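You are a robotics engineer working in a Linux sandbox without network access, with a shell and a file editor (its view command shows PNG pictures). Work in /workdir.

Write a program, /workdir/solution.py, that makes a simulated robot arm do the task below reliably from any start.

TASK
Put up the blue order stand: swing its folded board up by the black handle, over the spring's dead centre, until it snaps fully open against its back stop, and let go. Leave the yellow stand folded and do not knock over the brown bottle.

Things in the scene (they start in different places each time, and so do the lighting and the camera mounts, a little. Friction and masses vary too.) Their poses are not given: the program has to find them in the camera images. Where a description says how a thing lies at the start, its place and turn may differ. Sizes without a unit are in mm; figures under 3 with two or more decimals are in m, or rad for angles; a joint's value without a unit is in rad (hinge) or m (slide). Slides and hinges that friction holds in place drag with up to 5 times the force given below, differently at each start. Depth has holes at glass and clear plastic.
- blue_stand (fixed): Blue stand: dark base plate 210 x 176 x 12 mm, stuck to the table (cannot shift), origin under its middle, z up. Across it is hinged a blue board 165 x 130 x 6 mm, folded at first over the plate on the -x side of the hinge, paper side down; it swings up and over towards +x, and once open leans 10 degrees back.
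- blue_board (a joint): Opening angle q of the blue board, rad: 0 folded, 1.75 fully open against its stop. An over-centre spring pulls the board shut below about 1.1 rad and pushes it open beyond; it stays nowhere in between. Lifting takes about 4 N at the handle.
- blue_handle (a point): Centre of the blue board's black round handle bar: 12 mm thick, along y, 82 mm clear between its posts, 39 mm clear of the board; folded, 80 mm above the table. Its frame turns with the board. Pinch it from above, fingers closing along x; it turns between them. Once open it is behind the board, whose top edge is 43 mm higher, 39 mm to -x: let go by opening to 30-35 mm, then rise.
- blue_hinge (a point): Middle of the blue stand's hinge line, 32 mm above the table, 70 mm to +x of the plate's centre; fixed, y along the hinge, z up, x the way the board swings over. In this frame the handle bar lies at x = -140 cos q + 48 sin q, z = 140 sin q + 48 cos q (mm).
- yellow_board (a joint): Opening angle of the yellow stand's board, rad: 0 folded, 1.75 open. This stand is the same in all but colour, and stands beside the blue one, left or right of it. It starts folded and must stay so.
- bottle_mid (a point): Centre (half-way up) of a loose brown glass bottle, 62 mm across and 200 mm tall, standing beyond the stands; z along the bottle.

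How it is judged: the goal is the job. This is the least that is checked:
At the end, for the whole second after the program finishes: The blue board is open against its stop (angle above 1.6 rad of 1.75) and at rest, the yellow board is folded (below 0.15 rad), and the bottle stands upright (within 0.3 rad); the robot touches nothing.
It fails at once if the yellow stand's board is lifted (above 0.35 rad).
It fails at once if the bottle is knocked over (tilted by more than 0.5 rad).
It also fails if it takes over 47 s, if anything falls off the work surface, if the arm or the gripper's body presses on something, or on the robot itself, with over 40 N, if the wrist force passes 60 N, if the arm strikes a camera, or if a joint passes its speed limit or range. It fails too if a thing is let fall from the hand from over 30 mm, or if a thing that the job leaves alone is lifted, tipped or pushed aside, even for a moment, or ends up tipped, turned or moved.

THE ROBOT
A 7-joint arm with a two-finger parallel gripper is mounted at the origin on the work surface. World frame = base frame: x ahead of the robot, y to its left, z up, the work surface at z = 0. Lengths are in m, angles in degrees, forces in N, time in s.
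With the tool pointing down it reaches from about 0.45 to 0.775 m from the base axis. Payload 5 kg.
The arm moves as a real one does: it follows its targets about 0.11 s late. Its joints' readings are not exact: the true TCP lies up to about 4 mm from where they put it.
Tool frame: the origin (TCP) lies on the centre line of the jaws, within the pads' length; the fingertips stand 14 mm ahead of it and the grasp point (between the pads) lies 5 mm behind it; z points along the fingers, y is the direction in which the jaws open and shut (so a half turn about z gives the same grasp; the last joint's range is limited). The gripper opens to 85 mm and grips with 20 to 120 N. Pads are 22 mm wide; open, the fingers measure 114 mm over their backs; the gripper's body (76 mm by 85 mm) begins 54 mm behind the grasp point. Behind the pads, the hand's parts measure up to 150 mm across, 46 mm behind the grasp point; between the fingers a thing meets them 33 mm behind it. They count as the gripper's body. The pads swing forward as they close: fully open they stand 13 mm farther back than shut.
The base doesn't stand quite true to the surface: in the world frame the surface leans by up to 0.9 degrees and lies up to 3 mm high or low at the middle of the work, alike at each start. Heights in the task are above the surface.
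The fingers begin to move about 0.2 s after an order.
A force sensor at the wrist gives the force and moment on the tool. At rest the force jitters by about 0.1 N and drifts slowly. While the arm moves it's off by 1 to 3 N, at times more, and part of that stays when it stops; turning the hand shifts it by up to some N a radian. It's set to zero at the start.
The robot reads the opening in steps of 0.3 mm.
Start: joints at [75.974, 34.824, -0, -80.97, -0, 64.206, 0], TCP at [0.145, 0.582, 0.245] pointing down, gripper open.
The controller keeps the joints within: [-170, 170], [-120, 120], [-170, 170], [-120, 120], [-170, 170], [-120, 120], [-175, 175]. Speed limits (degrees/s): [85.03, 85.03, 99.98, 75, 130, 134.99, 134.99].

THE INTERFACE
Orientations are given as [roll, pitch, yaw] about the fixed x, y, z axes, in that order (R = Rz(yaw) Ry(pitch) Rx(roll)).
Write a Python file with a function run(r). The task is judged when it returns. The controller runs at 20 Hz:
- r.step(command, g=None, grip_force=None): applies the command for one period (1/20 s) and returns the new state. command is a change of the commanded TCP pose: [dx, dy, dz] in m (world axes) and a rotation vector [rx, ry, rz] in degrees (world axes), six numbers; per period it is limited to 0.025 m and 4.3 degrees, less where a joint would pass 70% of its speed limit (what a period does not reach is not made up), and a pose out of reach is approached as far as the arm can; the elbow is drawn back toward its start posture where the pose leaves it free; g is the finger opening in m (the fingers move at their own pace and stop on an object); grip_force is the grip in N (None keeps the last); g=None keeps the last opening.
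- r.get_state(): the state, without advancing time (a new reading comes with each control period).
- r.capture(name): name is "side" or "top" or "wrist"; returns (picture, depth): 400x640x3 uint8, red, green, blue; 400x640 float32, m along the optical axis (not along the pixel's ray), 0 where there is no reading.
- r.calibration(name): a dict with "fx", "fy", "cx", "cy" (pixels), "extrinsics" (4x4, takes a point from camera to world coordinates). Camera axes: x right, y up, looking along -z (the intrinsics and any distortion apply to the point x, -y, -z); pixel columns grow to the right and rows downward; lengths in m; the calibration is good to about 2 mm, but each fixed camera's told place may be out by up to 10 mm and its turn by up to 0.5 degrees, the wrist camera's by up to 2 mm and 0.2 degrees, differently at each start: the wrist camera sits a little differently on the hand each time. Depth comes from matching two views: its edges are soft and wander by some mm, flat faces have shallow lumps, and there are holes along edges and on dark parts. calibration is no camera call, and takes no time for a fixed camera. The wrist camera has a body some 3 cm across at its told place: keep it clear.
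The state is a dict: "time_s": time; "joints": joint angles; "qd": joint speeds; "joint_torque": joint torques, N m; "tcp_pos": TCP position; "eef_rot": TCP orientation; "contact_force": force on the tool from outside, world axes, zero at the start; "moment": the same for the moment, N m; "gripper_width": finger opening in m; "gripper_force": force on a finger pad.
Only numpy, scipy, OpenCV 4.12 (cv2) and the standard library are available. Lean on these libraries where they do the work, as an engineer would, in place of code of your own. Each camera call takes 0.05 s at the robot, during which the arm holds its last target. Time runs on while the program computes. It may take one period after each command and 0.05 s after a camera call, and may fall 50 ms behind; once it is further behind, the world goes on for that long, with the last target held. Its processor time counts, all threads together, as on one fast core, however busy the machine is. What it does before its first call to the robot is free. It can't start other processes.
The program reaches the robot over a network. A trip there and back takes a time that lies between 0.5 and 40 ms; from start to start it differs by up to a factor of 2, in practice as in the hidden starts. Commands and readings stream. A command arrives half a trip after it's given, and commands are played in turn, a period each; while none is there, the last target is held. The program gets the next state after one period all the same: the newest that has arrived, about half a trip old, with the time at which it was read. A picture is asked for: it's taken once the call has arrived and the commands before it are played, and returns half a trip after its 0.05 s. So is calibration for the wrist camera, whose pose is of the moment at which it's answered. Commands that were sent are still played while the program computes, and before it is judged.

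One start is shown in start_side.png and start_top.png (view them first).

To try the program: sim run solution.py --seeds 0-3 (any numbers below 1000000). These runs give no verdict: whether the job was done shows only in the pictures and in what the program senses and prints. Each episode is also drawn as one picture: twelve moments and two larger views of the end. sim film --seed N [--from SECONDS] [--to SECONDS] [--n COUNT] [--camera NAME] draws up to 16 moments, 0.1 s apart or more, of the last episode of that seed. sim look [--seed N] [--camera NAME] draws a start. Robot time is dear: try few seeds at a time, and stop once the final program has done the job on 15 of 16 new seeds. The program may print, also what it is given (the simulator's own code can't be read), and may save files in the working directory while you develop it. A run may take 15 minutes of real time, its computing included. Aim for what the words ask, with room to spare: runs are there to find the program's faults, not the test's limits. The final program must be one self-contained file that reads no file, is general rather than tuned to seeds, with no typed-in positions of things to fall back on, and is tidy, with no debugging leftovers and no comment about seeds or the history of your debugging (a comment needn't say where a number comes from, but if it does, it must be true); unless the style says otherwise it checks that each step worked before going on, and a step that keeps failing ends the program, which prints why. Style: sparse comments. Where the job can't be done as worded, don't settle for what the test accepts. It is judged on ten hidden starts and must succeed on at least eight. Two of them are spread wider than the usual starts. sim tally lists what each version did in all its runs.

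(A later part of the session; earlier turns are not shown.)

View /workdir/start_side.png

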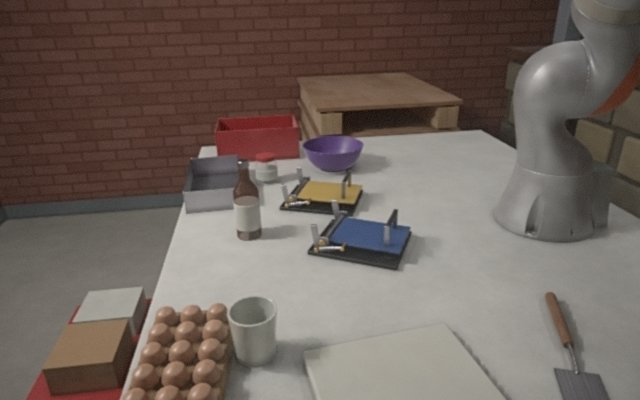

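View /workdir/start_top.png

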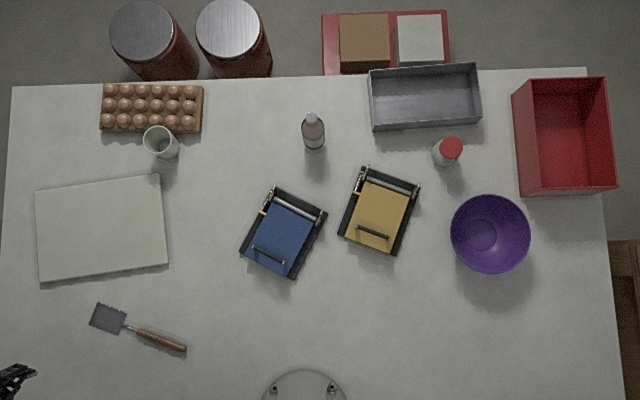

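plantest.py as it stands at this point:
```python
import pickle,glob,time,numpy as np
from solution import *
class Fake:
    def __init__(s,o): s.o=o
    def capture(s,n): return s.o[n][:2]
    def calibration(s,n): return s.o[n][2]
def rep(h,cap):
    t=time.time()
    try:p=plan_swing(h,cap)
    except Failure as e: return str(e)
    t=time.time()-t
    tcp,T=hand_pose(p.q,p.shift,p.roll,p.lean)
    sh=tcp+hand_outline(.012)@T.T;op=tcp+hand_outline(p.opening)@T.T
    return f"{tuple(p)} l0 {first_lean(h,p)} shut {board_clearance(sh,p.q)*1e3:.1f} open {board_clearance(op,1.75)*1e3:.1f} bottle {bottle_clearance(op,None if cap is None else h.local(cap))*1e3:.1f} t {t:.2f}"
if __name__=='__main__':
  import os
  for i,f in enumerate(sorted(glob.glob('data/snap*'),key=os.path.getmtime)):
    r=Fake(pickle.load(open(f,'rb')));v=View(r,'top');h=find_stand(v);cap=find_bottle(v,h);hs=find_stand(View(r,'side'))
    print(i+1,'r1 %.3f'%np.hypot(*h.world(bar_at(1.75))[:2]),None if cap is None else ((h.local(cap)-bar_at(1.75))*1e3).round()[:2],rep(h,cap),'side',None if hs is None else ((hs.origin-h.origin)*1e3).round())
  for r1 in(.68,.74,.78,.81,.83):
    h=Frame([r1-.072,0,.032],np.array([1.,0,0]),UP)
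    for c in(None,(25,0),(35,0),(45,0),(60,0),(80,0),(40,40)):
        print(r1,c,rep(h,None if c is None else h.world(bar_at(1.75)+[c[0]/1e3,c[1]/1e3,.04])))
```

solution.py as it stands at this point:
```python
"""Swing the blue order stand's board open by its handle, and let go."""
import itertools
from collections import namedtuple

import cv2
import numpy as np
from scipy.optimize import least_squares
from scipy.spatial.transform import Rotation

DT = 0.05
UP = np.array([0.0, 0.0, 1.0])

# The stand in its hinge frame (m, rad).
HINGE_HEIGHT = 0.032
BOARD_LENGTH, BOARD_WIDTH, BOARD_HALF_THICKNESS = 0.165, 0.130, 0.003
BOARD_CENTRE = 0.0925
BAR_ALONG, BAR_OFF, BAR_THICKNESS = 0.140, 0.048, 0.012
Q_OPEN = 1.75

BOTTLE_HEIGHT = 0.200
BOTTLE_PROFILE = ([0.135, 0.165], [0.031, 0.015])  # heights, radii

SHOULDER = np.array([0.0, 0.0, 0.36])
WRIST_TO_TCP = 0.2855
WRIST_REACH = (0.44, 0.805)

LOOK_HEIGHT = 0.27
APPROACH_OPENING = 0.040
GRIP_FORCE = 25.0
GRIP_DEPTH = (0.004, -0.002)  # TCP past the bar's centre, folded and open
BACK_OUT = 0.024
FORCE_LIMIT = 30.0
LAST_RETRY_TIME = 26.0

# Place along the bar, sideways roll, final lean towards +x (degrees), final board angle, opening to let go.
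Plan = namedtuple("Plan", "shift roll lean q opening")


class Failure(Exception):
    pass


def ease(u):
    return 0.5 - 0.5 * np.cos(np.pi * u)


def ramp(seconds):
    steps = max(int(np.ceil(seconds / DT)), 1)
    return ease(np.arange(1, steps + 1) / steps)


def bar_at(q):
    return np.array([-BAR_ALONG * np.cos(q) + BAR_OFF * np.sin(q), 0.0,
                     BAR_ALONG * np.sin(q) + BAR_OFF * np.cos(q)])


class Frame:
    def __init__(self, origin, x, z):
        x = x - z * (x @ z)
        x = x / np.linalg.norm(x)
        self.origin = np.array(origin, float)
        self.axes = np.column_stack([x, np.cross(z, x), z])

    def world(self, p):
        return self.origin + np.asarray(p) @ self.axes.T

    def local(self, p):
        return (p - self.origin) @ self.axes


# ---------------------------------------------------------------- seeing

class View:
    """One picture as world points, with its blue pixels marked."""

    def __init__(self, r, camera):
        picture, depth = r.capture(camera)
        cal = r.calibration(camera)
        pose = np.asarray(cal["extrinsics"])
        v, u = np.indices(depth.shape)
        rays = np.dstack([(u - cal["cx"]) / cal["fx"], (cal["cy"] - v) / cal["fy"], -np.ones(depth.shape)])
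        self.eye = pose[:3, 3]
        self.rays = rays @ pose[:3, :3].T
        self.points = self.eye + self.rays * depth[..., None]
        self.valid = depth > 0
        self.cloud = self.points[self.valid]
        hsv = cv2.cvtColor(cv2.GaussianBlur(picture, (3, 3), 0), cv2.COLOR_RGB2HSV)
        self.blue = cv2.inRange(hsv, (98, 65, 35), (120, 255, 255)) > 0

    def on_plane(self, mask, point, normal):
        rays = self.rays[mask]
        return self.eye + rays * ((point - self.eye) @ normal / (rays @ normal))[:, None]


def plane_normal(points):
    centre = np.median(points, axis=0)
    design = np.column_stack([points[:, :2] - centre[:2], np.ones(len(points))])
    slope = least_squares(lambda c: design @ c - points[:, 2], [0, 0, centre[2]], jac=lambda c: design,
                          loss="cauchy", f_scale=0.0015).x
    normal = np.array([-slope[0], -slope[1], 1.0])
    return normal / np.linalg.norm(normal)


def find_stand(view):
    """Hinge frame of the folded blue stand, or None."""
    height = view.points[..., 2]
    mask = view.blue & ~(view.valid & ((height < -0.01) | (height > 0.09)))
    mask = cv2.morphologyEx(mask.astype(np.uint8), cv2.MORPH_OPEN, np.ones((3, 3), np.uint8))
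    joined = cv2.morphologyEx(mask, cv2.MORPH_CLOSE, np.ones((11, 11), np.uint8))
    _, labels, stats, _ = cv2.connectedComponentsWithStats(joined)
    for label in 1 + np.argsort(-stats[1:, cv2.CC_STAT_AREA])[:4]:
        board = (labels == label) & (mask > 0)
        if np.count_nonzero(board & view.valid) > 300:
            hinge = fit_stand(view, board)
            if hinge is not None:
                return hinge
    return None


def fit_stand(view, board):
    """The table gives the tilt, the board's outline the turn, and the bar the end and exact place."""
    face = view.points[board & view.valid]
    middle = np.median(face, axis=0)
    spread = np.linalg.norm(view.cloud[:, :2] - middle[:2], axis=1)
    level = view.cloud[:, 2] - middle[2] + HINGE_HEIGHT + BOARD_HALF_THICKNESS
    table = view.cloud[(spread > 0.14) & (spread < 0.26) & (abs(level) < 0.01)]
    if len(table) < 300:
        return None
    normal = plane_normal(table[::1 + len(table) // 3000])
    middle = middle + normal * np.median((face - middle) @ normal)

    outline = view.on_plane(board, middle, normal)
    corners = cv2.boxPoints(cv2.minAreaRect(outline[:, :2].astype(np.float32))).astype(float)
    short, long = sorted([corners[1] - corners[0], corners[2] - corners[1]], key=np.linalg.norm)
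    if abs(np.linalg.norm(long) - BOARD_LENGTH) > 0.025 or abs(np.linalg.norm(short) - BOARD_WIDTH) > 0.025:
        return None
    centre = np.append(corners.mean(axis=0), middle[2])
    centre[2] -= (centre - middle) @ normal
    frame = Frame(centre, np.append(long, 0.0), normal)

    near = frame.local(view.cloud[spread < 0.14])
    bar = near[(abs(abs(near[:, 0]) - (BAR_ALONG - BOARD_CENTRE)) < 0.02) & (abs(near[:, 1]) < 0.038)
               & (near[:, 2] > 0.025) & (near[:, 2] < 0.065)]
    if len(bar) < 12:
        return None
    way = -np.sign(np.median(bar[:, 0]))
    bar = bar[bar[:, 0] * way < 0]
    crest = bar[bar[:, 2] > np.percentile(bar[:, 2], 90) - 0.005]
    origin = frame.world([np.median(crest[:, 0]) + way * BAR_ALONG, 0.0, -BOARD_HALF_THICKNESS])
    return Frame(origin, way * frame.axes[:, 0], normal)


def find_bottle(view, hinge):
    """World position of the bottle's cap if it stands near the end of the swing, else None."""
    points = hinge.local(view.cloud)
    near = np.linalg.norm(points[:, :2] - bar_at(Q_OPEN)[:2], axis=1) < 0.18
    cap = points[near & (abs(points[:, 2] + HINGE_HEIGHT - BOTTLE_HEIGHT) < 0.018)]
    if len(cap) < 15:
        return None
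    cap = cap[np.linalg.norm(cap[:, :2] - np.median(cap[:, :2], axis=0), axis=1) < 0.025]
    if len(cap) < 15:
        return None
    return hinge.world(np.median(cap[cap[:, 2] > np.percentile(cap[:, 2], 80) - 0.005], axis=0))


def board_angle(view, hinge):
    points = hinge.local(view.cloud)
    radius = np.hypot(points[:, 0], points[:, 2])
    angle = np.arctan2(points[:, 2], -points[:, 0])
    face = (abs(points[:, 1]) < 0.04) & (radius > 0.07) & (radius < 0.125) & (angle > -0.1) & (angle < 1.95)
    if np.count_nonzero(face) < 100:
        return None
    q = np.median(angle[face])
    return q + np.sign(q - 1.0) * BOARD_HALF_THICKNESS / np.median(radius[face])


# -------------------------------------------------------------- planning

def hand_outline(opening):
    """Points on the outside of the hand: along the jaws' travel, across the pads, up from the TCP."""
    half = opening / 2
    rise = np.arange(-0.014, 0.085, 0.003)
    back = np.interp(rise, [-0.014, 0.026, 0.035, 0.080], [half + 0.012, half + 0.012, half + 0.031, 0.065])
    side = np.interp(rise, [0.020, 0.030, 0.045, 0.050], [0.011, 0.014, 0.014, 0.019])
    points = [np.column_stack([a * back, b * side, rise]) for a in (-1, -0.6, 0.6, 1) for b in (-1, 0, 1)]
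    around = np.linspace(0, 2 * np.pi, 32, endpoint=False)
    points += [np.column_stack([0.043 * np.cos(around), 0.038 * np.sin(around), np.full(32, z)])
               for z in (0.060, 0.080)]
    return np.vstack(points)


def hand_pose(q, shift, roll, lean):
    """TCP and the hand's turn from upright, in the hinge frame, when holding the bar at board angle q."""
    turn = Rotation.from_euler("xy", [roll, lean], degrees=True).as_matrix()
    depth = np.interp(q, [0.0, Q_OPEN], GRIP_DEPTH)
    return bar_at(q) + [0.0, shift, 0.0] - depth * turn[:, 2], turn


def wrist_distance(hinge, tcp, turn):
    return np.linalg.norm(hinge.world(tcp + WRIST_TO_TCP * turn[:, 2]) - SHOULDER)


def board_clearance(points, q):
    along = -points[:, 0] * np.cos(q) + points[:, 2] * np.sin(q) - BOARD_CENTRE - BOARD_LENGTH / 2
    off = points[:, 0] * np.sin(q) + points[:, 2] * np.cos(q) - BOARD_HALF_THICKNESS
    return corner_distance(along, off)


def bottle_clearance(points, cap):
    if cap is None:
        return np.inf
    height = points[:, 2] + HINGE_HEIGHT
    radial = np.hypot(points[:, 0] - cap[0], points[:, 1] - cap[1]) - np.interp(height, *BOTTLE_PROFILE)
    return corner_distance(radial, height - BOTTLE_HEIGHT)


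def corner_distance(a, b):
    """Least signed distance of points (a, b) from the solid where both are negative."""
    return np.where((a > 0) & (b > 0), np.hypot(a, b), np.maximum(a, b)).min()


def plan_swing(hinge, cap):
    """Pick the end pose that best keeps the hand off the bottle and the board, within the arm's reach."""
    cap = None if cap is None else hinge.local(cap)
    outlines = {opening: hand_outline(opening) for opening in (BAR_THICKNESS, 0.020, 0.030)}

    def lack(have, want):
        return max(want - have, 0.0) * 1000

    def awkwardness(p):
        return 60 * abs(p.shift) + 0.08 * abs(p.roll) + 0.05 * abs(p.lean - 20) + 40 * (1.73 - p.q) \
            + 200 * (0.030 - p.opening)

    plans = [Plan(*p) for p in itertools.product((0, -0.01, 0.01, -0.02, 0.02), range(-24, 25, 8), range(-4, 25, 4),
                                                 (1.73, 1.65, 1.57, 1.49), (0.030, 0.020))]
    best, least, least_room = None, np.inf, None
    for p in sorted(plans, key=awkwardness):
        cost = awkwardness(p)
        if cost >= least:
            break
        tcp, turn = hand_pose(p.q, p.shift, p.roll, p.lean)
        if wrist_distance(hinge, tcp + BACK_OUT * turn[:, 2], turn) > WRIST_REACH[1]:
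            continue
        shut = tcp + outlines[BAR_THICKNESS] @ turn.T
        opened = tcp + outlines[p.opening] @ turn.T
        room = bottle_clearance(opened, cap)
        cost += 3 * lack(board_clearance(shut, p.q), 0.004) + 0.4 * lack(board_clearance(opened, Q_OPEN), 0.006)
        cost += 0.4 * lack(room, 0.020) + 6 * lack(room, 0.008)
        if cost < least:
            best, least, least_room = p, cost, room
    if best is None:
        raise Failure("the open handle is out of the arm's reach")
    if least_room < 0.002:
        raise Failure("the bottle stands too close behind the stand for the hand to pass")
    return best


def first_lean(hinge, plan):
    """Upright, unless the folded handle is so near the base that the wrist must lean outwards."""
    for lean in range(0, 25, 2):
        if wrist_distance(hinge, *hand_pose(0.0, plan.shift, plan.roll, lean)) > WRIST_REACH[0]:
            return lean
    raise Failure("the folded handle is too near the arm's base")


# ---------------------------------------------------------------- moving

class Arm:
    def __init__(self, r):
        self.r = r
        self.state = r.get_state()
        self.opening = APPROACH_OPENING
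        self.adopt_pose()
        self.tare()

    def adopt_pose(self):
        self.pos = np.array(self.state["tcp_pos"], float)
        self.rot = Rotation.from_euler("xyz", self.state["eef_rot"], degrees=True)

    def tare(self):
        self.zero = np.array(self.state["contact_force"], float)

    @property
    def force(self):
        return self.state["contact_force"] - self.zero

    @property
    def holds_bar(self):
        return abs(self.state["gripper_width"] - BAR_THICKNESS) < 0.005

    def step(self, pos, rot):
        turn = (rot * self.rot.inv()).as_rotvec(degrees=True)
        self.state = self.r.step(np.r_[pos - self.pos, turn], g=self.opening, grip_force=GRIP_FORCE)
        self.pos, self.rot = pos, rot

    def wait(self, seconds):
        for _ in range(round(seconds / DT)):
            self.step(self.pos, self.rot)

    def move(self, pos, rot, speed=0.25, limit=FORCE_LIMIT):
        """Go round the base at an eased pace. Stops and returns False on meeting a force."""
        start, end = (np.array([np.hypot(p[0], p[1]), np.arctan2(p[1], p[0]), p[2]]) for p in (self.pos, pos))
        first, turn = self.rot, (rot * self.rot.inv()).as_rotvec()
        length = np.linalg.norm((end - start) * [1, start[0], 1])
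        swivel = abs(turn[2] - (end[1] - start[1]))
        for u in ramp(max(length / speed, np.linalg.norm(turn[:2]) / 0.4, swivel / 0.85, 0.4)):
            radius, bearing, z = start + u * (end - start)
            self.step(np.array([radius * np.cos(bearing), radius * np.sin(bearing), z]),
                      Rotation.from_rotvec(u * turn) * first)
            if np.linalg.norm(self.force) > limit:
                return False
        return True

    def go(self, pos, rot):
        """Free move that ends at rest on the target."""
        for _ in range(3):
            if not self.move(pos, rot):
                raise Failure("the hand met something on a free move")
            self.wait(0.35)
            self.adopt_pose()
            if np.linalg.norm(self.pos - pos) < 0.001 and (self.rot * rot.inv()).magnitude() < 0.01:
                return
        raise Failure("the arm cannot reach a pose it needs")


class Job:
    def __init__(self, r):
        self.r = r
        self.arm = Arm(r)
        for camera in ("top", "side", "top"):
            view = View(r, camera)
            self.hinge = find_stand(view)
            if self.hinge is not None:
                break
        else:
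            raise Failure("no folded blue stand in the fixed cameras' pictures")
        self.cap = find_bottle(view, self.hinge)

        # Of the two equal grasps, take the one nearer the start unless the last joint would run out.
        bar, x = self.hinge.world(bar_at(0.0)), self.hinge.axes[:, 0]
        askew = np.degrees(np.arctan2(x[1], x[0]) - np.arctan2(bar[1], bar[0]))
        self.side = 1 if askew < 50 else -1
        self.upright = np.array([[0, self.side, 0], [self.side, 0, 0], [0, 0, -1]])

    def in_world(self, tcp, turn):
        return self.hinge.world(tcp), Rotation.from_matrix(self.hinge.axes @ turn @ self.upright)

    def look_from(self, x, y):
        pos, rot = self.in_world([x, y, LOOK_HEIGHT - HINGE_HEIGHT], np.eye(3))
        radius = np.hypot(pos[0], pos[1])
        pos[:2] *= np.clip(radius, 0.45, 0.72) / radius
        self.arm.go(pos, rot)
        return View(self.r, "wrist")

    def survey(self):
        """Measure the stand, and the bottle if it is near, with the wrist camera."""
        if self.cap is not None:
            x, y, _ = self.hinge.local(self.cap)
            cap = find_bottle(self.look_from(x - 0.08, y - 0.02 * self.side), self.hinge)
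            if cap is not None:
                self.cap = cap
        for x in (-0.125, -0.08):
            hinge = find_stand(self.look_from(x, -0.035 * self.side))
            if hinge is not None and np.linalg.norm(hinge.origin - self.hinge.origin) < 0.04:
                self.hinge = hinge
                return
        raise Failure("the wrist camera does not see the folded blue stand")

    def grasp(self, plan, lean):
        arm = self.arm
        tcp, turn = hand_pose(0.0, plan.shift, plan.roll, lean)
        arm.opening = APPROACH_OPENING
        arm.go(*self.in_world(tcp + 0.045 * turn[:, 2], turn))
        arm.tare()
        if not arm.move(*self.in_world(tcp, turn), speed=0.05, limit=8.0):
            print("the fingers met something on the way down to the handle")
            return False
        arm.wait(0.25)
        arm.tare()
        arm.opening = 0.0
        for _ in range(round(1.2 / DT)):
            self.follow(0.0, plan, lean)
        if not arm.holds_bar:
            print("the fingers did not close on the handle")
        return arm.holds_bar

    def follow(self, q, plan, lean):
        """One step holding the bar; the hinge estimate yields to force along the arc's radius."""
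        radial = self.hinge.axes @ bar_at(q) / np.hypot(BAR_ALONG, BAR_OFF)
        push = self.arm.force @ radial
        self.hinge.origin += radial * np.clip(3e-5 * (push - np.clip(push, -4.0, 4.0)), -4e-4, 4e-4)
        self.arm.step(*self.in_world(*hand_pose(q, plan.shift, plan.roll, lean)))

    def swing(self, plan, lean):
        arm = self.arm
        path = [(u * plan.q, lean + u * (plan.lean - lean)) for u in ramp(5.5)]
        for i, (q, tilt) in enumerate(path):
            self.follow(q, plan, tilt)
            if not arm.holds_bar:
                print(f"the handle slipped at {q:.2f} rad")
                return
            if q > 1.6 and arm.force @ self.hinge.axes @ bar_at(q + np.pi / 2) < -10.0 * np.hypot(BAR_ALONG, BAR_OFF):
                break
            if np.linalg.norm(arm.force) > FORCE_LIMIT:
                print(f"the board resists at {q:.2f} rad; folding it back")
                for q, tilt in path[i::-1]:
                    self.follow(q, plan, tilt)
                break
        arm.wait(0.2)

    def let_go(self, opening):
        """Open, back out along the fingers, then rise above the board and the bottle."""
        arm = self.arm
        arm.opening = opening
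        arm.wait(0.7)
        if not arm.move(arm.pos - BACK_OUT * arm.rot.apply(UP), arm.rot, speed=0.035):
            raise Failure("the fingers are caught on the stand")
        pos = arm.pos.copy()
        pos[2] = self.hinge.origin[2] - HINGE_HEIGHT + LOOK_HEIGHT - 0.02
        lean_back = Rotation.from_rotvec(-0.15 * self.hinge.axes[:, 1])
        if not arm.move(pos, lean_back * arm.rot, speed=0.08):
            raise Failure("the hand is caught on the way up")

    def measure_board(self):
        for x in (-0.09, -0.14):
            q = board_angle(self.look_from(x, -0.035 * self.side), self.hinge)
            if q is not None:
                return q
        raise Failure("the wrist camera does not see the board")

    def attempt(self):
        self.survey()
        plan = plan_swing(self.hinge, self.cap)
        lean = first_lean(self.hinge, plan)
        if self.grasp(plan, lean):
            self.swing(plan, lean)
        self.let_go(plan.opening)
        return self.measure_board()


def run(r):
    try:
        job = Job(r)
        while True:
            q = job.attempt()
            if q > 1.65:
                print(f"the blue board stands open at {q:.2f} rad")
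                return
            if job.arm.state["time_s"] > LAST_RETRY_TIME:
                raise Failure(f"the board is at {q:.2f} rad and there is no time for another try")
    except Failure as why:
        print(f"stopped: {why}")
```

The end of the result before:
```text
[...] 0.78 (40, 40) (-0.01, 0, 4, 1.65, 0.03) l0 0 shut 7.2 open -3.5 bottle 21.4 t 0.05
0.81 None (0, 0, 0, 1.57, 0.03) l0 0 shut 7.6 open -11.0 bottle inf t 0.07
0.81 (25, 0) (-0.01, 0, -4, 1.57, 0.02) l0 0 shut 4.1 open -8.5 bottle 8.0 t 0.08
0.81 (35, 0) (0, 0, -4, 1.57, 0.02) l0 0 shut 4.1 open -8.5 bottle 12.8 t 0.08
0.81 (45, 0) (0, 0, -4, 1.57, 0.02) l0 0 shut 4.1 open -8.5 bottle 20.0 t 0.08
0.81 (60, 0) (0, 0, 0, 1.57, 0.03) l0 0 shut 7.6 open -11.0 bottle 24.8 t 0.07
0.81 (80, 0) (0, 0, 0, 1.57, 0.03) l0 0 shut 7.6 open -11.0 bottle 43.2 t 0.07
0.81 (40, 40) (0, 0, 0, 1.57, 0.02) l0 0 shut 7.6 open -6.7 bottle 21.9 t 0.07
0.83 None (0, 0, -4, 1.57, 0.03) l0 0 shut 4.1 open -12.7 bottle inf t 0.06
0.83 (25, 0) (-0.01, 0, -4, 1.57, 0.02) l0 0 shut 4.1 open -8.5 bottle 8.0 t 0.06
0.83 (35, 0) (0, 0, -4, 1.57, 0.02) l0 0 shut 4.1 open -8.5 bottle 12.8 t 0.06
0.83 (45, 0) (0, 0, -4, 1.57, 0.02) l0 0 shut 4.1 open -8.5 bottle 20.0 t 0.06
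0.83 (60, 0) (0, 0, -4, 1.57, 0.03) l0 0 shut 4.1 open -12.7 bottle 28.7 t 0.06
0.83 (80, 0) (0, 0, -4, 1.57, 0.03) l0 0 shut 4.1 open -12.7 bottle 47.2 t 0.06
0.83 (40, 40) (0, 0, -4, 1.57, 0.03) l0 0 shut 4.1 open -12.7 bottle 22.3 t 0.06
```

```bash
cd /workdir; cat > dev.py <<'E'
import sys,pickle,hashlib,numpy as np
sys.path.insert(0,'/workdir')
import solution as S
def run(r):
    np.set_printoptions(suppress=True,precision=1,linewidth=150)
    log=[];pics={};ctx={'ph':'','q':0}
    st=S.Arm.step
    def step(a,p,R):
        st(a,p,R);s=a.state;h=ctx['job'].hinge
        log.append((ctx['ph'],s['time_s'],ctx['q'],*(a.force@h.axes),s['gripper_width']*1e3,*(h.local(s['tcp_pos'])*1e3),*(h.origin*1e3),np.linalg.norm(s['contact_force']),*s['joints']))
    S.Arm.step=step
    def wrap(n):
        f=getattr(S.Job,n)
        def g(j,*a):
            ctx['job']=j;ctx['ph']=n;o=j.hinge.origin.copy();c=j.cap
            if n=='let_go': pics['end']=(*r.capture('wrist'),r.calibration('wrist'),j.arm.state,r.capture('side')[0],j.hinge.origin.copy(),j.hinge.axes)
            if n=='swing': pics['start']=(*r.capture('wrist'),r.calibration('wrist'),j.arm.state,r.capture('side')[0],j.hinge.origin.copy(),j.hinge.axes)
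            k=len(log);out=f(j,*a);F=np.array([l[3:6] for l in log[k:]])
            print(n,'t%.1f'%j.arm.state['time_s'],a if n=='grasp' else '','dhinge',(j.hinge.origin-o)@j.hinge.axes*1e3,'Fmin',F.min(0),'Fmax',F.max(0), ('cap',(j.hinge.local(j.cap)-S.bar_at(1.75))*1e3) if n=='survey' and c is not None else '')
            return out
        setattr(S.Job,n,g)
    for n in('survey','grasp','swing','let_go','measure_board'): wrap(n)
    fo=S.Job.follow
    def follow(j,q,*a): ctx['q']=q;fo(j,q,*a)
    S.Job.follow=follow
    t0=r.capture('top');S.run(r)
    key=hashlib.md5(r.calibration('top')['extrinsics'].tobytes()).hexdigest()[:6];print(key)
    pickle.dump((log,pics,t0,r.capture('top')),open(f'data/log_{key}.pk','wb'))
E
cat > show.py <<'E'
import pickle,sys,numpy as np
log=pickle.load(open(f'data/log_{sys.argv[1]}.pk','rb'))[0]
for l in [l for l in log if l[0] in('grasp','swing','let_go')][40::int(sys.argv[2])]: print(l[0][:5],'%.2f q%.2f F %5.1f %5.1f %5.1f w %.1f p %6.1f %5.1f %6.1f h %.1f %.1f %.1f'%l[1:13],'q4 %.0f q7 %.0f'%(l[17],l[20]))
E
sim run dev.py --seeds 0
```

```text
seed 0: ran (21.67 s, 0.07 s of it while the program computed)
  peaks (forces smoothed over 0.04 s; joint_speed as a share of its limit): {'wrist_N': 12.13, 'joint_speed': 0.7}
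  printed:
    survey t6.1  dhinge [-3.4 -5.4  2.7] Fmin [-1.8 -1.7 -1.5] Fmax [2.9 1.5 1.9] ('cap', array([122.9, -54. ,  39.9]))
    grasp t9.5 (Plan(shift=0, roll=0, lean=20, q=1.73, opening=0.03), 0) dhinge [0. 0. 0.] Fmin [-0.8 -1.6 -3.3] Fmax [3.2 1.2 3.5] 
    swing t15.4  dhinge [-0.2  0.   1.3] Fmin [-8.4 -1.  -7.5] Fmax [ 3.4 12.1  6.4] 
    let_go t17.7  dhinge [0. 0. 0.] Fmin [-0.9 -0.6 -1.2] Fmax [ 1.2 12.   0.7] 
    measure_board t20.2  dhinge [0. 0. 0.] Fmin [-4.4 -1.5 -1. ] Fmax [4.  1.3 1. ] 
    the blue board stands open at 1.74 rad
    ee4816
seed 0 drawn, picture: /workdir/pics/film_27_0.png
1 run
```

View /workdir/pics/film_27_0.png

```bash
cd /workdir; python3 show.py ee4816 4; cat > pic.py <<'E'
import pickle,sys,numpy as np,cv2
rows=[]
for k in sys.argv[1:]:
    p=pickle.load(open(f'data/log_{k}.pk','rb'))[1]
    z=lambda im:cv2.resize(im,(480,400),interpolation=2)
    rows.append(np.hstack([z(p['start'][0][140:340,220:460]),z(p['end'][0][140:340,220:460]),z(p['end'][4][50:300,130:430])])[...,::-1])
cv2.imwrite('m.png',np.vstack(rows))
E
python3 pic.py ee4816
```

View /workdir/m.png

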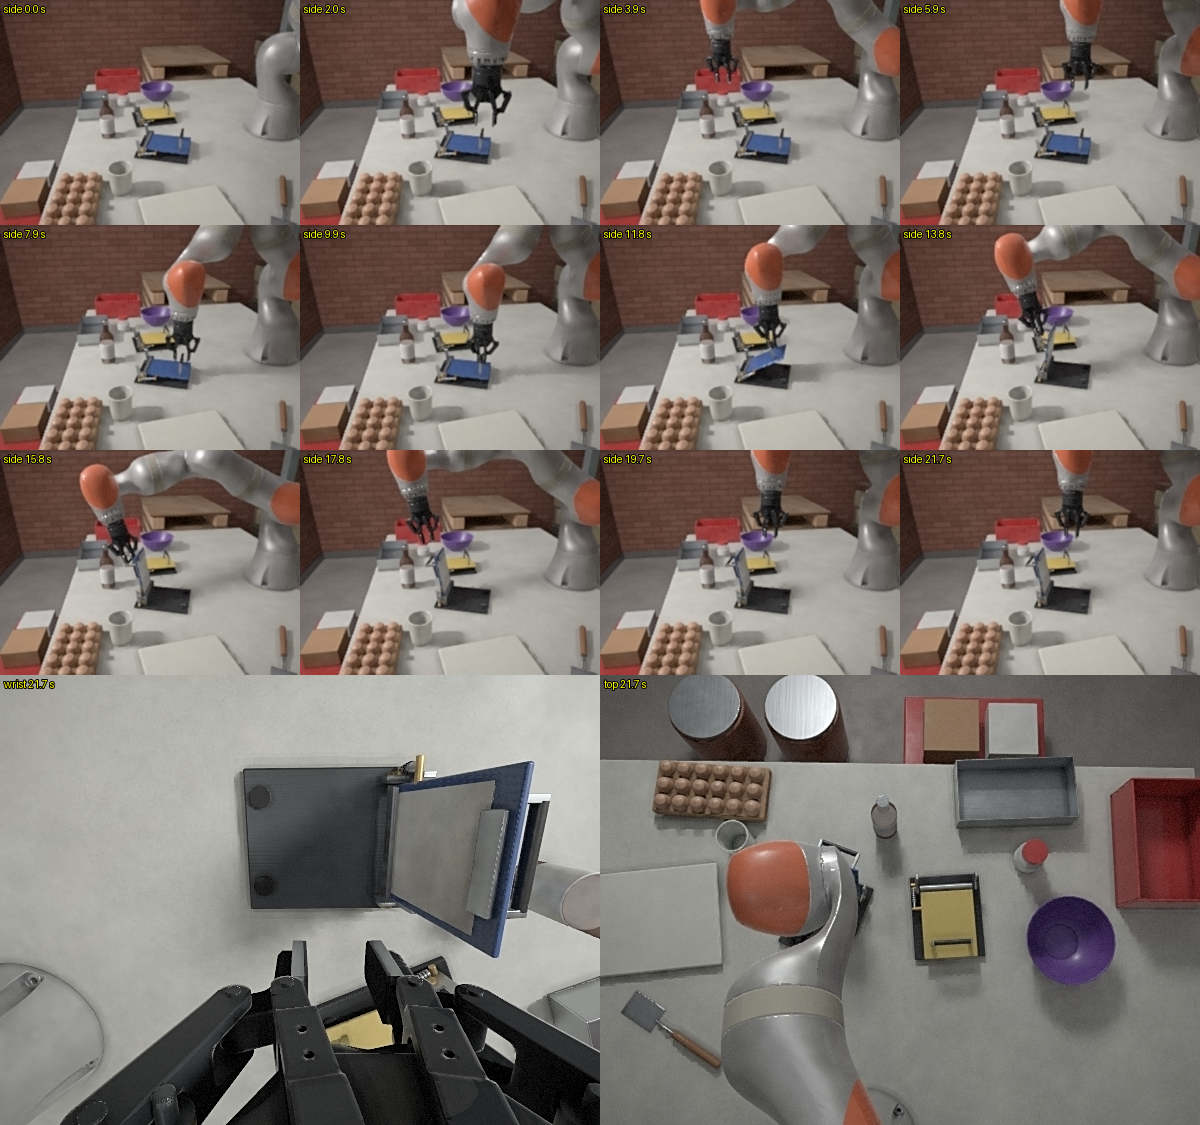

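```text
grasp 8.19 q0.00 F  -0.0   0.2  -0.2 w 39.9 p -140.1  -0.0   44.2 h 605.8 86.4 35.1 q4 -106 q7 -54
grasp 8.39 q0.00 F   0.1  -0.1  -0.1 w 39.9 p -140.0  -0.0   44.0 h 605.8 86.4 35.1 q4 -106 q7 -54
grasp 8.59 q0.00 F   0.1   0.0  -0.2 w 35.3 p -140.0  -0.0   44.0 h 605.8 86.4 35.1 q4 -106 q7 -54
grasp 8.79 q0.00 F   2.4  -0.8   1.0 w 10.9 p -139.8   0.0   44.0 h 605.8 86.4 35.1 q4 -106 q7 -54
grasp 8.99 q0.00 F   3.0  -0.8   0.8 w 10.9 p -139.8   0.0   44.0 h 605.8 86.4 35.1 q4 -106 q7 -54
grasp 9.19 q0.00 F   3.0  -1.0   0.9 w 10.9 p -139.7   0.0   44.1 h 605.8 86.4 35.1 q4 -106 q7 -54
grasp 9.39 q0.00 F   3.0  -0.9   0.8 w 10.9 p -139.7   0.0   44.1 h 605.8 86.4 35.1 q4 -106 q7 -54
swing 9.72 q0.00 F   3.0  -1.0   0.8 w 10.9 p -139.8   0.0   44.1 h 605.8 86.4 35.1 q4 -106 q7 -54
swing 9.92 q0.01 F   2.9   0.8  -5.3 w 10.9 p -139.8   0.1   44.4 h 605.8 86.4 35.1 q4 -106 q7 -54
swing 10.12 q0.03 F   2.8   1.1  -5.7 w 10.9 p -139.1   0.1   46.4 h 605.8 86.4 35.1 q4 -106 q7 -54
swing 10.32 q0.06 F   2.4   1.0  -6.5 w 10.9 p -137.9   0.0   49.8 h 605.8 86.4 35.1 q4 -105 q7 -55
swing 10.52 q0.10 F   1.9   1.7  -7.5 w 10.9 p -136.0   0.0   54.8 h 605.9 86.3 35.1 q4 -105 q7 -55
swing 10.72 q0.15 F   0.5   2.0  -6.1 w 10.9 p -133.3   0.0   61.1 h 606.0 86.3 35.0 q4 -104 q7 -56
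swing 10.92 q0.21 F   0.0   2.1  -6.7 w 10.9 p -129.6   0.1   68.5 h 606.0 86.3 35.0 q4 -103 q7 -56
swing 11.12 q0.28 F  -1.7   1.8  -6.1 w 10.9 p -124.8   0.1   76.9 h 606.0 86.3 35.0 q4 -101 q7 -57
swing 11.32 q0.36 F  -3.0   2.1  -4.9 w 10.9 p -118.8   0.1   85.9 h 606.0 86.3 35.0 q4 -100 q7 -58
swing 11.52 q0.44 F  -4.2   2.7  -4.0 w 10.9 p -111.4   0.1   95.3 h 606.0 86.3 35.0 q4 -98 q7 -59
swing 11.72 q0.53 F  -5.6   2.6  -0.3 w 10.9 p -102.7   0.2  104.8 h 606.0 86.3 35.0 q4 -95 q7 -59
swing 11.92 q0.62 F  -7.7   3.0   3.1 w 10.9 p  -92.6   0.2  113.9 h 605.9 86.3 35.1 q4 -93 q7 -60
swing 12.12 q0.72 F  -6.8   3.3   2.5 w 10.9 p  -81.1   0.3  122.4 h 605.8 86.4 35.3 q4 -90 q7 -61
swing 12.32 q0.82 F  -6.0   4.4   2.5 w 10.9 p  -68.6   0.4  130.0 h 605.7 86.4 35.5 q4 -86 q7 -62
swing 12.52 q0.91 F  -6.1   5.3   5.0 w 10.9 p  -55.4   0.4  136.4 h 605.7 86.4 35.6 q4 -83 q7 -63
swing 12.72 q1.01 F  -4.5   5.2   2.6 w 10.9 p  -41.3   0.5  141.5 h 605.6 86.5 35.9 q4 -79 q7 -64
swing 12.92 q1.11 F  -3.9   6.2   4.7 w 10.9 p  -27.3   0.6  145.2 h 605.6 86.5 35.9 q4 -75 q7 -64
swing 13.12 q1.20 F  -3.7   7.7   5.9 w 10.9 p  -13.3   0.7  147.5 h 605.6 86.5 36.2 q4 -71 q7 -65
swing 13.32 q1.29 F  -2.6   8.4   5.1 w 10.9 p    0.3   0.7  148.3 h 605.6 86.5 36.3 q4 -67 q7 -66
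swing 13.52 q1.37 F  -2.6  10.2   2.2 w 10.9 p   13.2   0.8  148.1 h 605.6 86.5 36.4 q4 -63 q7 -66
swing 13.72 q1.45 F  -1.3  10.4   2.9 w 10.9 p   25.0   0.9  146.8 h 605.6 86.5 36.4 q4 -59 q7 -66
swing 13.92 q1.52 F  -0.9  10.0   2.0 w 10.9 p   35.7   0.8  144.8 h 605.6 86.5 36.4 q4 -55 q7 -67
swing 14.12 q1.58 F   0.1  11.0   2.6 w 10.9 p   45.0   0.9  142.4 h 605.6 86.5 36.4 q4 -52 q7 -67
swing 14.32 q1.63 F  -1.4  11.4  -0.5 w 10.9 p   52.9   0.9  139.9 h 605.6 86.5 36.4 q4 -48 q7 -67
swing 14.52 q1.67 F  -1.0  11.7  -1.9 w 10.9 p   59.3   0.9  137.4 h 605.6 86.5 36.4 q4 -46 q7 -67
swing 14.72 q1.70 F  -0.2  11.7  -0.0 w 10.9 p   64.2   0.9  135.3 h 605.6 86.5 36.4 q4 -43 q7 -67
swing 14.92 q1.72 F  -0.0  11.8  -0.2 w 10.9 p   67.6   0.9  133.7 h 605.6 86.5 36.4 q4 -42 q7 -67
swing 15.12 q1.73 F  -0.2  12.1  -0.1 w 10.9 p   69.6   0.9  132.7 h 605.6 86.5 36.4 q4 -41 q7 -67
swing 15.32 q1.73 F  -0.4  12.0  -0.2 w 10.9 p   70.0   0.9  132.5 h 605.6 86.5 36.4 q4 -41 q7 -67
let_g 15.64 q1.73 F  -0.5  12.0  -0.4 w 10.9 p   70.1   0.9  132.5 h 605.6 86.5 36.4 q4 -41 q7 -67
let_g 15.84 q1.73 F  -0.1  -0.0  -0.2 w 29.3 p   70.2   0.0  132.4 h 605.6 86.5 36.4 q4 -41 q7 -67
let_g 16.04 q1.73 F  -0.1  -0.1  -0.1 w 30.1 p   70.2  -0.0  132.4 h 605.6 86.5 36.4 q4 -41 q7 -67
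let_g 16.24 q1.73 F  -0.2  -0.1  -0.2 w 30.1 p   70.2   0.0  132.4 h 605.6 86.5 36.4 q4 -41 q7 -67
let_g 16.44 q1.73 F  -0.5  -0.6  -0.6 w 30.1 p   71.1  -0.0  134.9 h 605.6 86.5 36.4 q4 -40 q7 -67
let_g 16.64 q1.73 F  -0.0   0.1  -0.1 w 30.1 p   74.2   0.0  143.4 h 605.6 86.5 36.4 q4 -39 q7 -67
let_g 16.84 q1.73 F   0.5   0.2   0.1 w 30.1 p   77.4   0.0  152.1 h 605.6 86.5 36.4 q4 -37 q7 -67
let_g 17.04 q1.73 F   0.4  -0.4  -0.6 w 30.1 p   78.4  -0.0  155.8 h 605.6 86.5 36.4 q4 -37 q7 -67
let_g 17.24 q1.73 F   0.4  -0.4  -0.6 w 30.1 p   78.4  -0.0  168.7 h 605.6 86.5 36.4 q4 -39 q7 -67
let_g 17.44 q1.73 F  -0.0  -0.4  -1.2 w 30.1 p   78.3   0.1  192.0 h 605.6 86.5 36.4 q4 -42 q7 -67
let_g 17.64 q1.73 F   0.0   0.8   0.2 w 30.1 p   78.2   0.1  212.2 h 605.6 86.5 36.4 q4 -45 q7 -66
```

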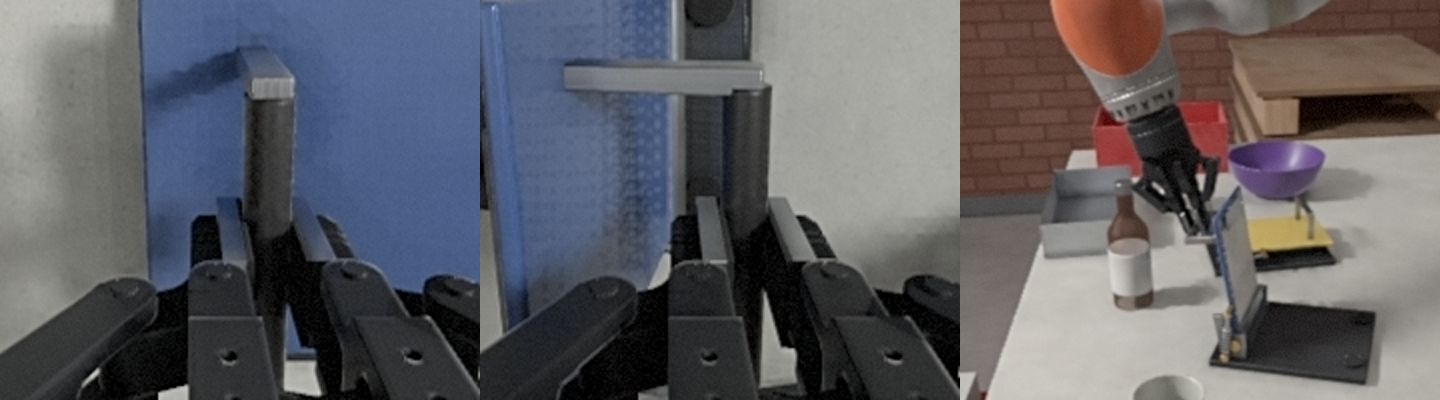

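```bash
cd /workdir; python3 - <<'E'
s=open('solution.py').read()
a=s.index('        """One step holding the bar;');b=s.index('        self.arm.step(*self.in_world(*hand_pose(q')
s=s[:a]+'''        """One step holding the bar; the hinge estimate yields to forces across the arc."""
        across = np.array([self.hinge.axes @ bar_at(q) / BAR_RADIUS_OF_SWING, self.hinge.axes[:, 1]])
        push = across @ self.arm.force
        self.hinge.origin += np.clip(2e-5 * (push - np.clip(push, -4.0, 4.0)), -4e-4, 4e-4) @ across
'''+s[b:]
s=s.replace("BAR_RADIUS_OF_SWING","SWING_RADIUS").replace("Q_OPEN = 1.75\n","SWING_RADIUS = np.hypot(BAR_ALONG, BAR_OFF)\nQ_OPEN = 1.75\n")
s=s.replace('''            if q > 1.6 and arm.force @ self.hinge.axes @ bar_at(q + np.pi / 2) < -10.0 * np.hypot(BAR_ALONG, BAR_OFF):
                break
''','''            onward = self.hinge.axes @ bar_at(q + np.pi / 2) / SWING_RADIUS
            if q > 1.6 and arm.force @ onward < -STOP_FORCE:
                break
''').replace("FORCE_LIMIT = 30.0\n","STOP_FORCE = 10.0\nFORCE_LIMIT = 30.0\n")
open('solution.py','w').write(s)
E
cat > depth.py <<'E'
import pickle,sys,numpy as np
from solution import *
from plantest import Fake
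for k in sys.argv[1:]:
    log,p,t0,t1=pickle.load(open(f'data/log_{k}.pk','rb'));out=[]
    for w in('start','end'):
        v=View(Fake({'w':p[w]}),'w');s=p[w][3];R=Rotation.from_euler('xyz',s['eef_rot'],degrees=True).as_matrix()
        L=(v.cloud-s['tcp_pos'])@R*1e3;m=(L[:,0]>17)&(L[:,0]<24)&(abs(L[:,1])<2)&(abs(L[:,2])<25)
        out.append(round(np.median(L[m,2])+6,1) if m.any() else None)
    J=np.array([l[14:21] for l in log]);T=np.array([l[1] for l in log]);V=abs(np.diff(J,axis=0))/np.maximum(np.diff(T),.05)[:,None]/[85,85,100,75,130,135,135]
    ph=np.array([l[0] for l in log[1:]])
    print(k,'bar ahead of tcp',out,{str(n):(float(V[ph==n].max().round(2)),int(V[ph==n].max(0).argmax()+1)) for n in dict.fromkeys(ph)},'q4',J[:,3].min().round(),J[:,3].max().round(),'q7',J[:,6].min().round(),J[:,6].max().round())
E
python3 depth.py ee4816; sim run dev.py --seeds 4,17,10,9,3
```

```text
ee4816 bar ahead of tcp [np.float64(-4.4), np.float64(1.7)] {'survey': (0.7, 4), 'grasp': (0.36, 2), 'swing': (0.27, 4), 'let_go': (0.24, 4), 'measure_board': (0.7, 4)} q4 -106.0 -36.0 q7 -73.0 -0.0
seed 4: ran (20.85 s, 0.15 s of it while the program computed)
  peaks (forces smoothed over 0.04 s; joint_speed as a share of its limit): {'wrist_N': 12.18, 'joint_speed': 0.7}
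  printed:
    survey t5.3  dhinge [ 3.5 -2.1  5.4] Fmin [-3.2 -2.1 -2.7] Fmax [3.  2.  1.4] ('cap', array([37.3, 23.7, 39.6]))
    grasp t8.7 (Plan(shift=-0.02, roll=0, lean=20, q=1.73, opening=0.03), 0) dhinge [ 0.5 -0.  -0.2] Fmin [-1.1 -1.7 -4.4] Fmax [15.1  0.8  6.1] 
    swing t14.5  dhinge [-0.1  1.   1.5] Fmin [-9.  -2.4 -7.3] Fmax [5.9 6.1 7.5] 
    let_go t16.9  dhinge [0. 0. 0.] Fmin [-0.5 -1.6 -1.2] Fmax [1.6 4.1 1.5] 
    measure_board t19.4  dhinge [0. 0. 0.] Fmin [-3.7 -1.2 -1.3] Fmax [4.1 0.7 1.1] 
    the blue board stands open at 1.75 rad
    75c6bd
seed 17: ran (21.3 s, 0.26 s of it while the program computed)
  peaks (forces smoothed over 0.04 s; joint_speed as a share of its limit): {'wrist_N': 11.85, 'joint_speed': 0.7}
  printed:
    survey t5.4  dhinge [11.4 -2.1  3.8] Fmin [-3.3 -2.  -1.7] Fmax [3.  1.7 1.7] ('cap', array([49.6, -5.8, 38.9]))
    grasp t9.5 (Plan(shift=0.02, roll=-24, lean=12, q=1.73, opening=0.02), 0) dhinge [ 0.4 -0.  -0.1] Fmin [-0.8 -2.2 -2.2] Fmax [10.   1.3  4.8] 
    swing t15.3  dhinge [-0.3 -1.4  2. ] Fmin [-9.2 -6.8 -8. ] Fmax [ 5.6 -0.1  8.2] 
    let_go t17.7  dhinge [0. 0. 0.] Fmin [-1.  -3.2 -2.4] Fmax [2.1 0.9 1.2] 
    measure_board t19.9  dhinge [0. 0. 0.] Fmin [-2.2 -1.3 -0.9] Fmax [1.7 1.7 1.1] 
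    the blue board stands open at 1.74 rad
    3c3e02
seed 10: ran (17.99 s, 0.07 s of it while the program computed)
  peaks (forces smoothed over 0.04 s; joint_speed as a share of its limit): {'wrist_N': 20.55, 'joint_speed': 0.7}
  printed:
    survey t3.1  dhinge [ 1.4 -4.4  4.3] Fmin [-1.3 -0.9 -1.1] Fmax [1.7 1.  0.9] 
    grasp t6.6 (Plan(shift=0, roll=0, lean=20, q=1.73, opening=0.03), 4) dhinge [ 1.1  0.  -0.4] Fmin [-0.5 -3.1 -7.9] Fmax [17.3  0.3 11.6] 
    swing t12.4  dhinge [-0.3  0.5  2. ] Fmin [-9.6 -2.6 -7.3] Fmax [ 5.8  5.3 11.6] 
    let_go t14.7  dhinge [0. 0. 0.] Fmin [-1.1 -0.4 -1. ] Fmax [0.7 4.  0.9] 
    measure_board t16.5  dhinge [0. 0. 0.] Fmin [-3.4 -0.8 -1.1] Fmax [3.2 1.2 1.6] 
    the blue board stands open at 1.73 rad
    d1ac22
seed 9: ran (19.53 s, 0.14 s of it while the program computed)
  peaks (forces smoothed over 0.04 s; joint_speed as a share of its limit): {'wrist_N': 10.98, 'joint_speed': 0.7}
  printed:
    survey t4.7  dhinge [-8.  -8.3  6.3] Fmin [-1.2 -1.9 -0.9] Fmax [2.  2.8 2. ] 
    grasp t8.2 (Plan(shift=0, roll=0, lean=4, q=1.65, opening=0.03), 0) dhinge [-0.2  0.   0.1] Fmin [-4.8 -1.  -3.5] Fmax [1.1 1.  5.8] 
    swing t14.1  dhinge [-0.8  2.2  1.7] Fmin [-9.5 -0.4 -6.4] Fmax [0.6 6.8 6.4] 
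    let_go t16.4  dhinge [0. 0. 0.] Fmin [-2.9 -0.6 -2.8] Fmax [2.2 4.1 1. ] 
    measure_board t18.1  dhinge [0. 0. 0.] Fmin [-3.4 -1.  -1. ] Fmax [2.6 1.1 1.1] 
    the blue board stands open at 1.75 rad
    c76781
seed 3: ran (20.48 s, 0.11 s of it while the program computed)
  peaks (forces smoothed over 0.04 s; joint_speed as a share of its limit): {'wrist_N': 11.39, 'joint_speed': 0.7}
  printed:
    survey t5.5  dhinge [-3.3  6.4 -3.2] Fmin [-2.5 -2.3 -1.9] Fmax [2.2 2.4 1.4] ('cap', array([ 27.8, 108.7,  40.3]))
    grasp t9.0 (Plan(shift=0.01, roll=0, lean=8, q=1.73, opening=0.03), 0) dhinge [ 0.5 -0.  -0.2] Fmin [-1.6 -1.1 -3.8] Fmax [10.2  1.7  4.3] 
    swing t14.8  dhinge [-0.6 -0.1  2.3] Fmin [-10.3  -5.1  -7.9] Fmax [5.2 0.4 9.4] 
    let_go t17.2  dhinge [0. 0. 0.] Fmin [-1.7 -1.7 -1.4] Fmax [2.8 1.4 2.9] 
    measure_board t19.0  dhinge [0. 0. 0.] Fmin [-2.8 -1.1 -0.9] Fmax [2.7 1.4 1. ] 
    the blue board stands open at 1.75 rad
    a9e99f
seed 3 drawn, picture: /workdir/pics/film_32_3.png
seed 4 drawn, picture: /workdir/pics/film_32_4.png
seed 9 drawn, picture: /workdir/pics/film_32_9.png
seed 10 drawn, picture: /workdir/pics/film_32_10.png
seed 17 drawn, picture: /workdir/pics/film_32_17.png
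5 run
```

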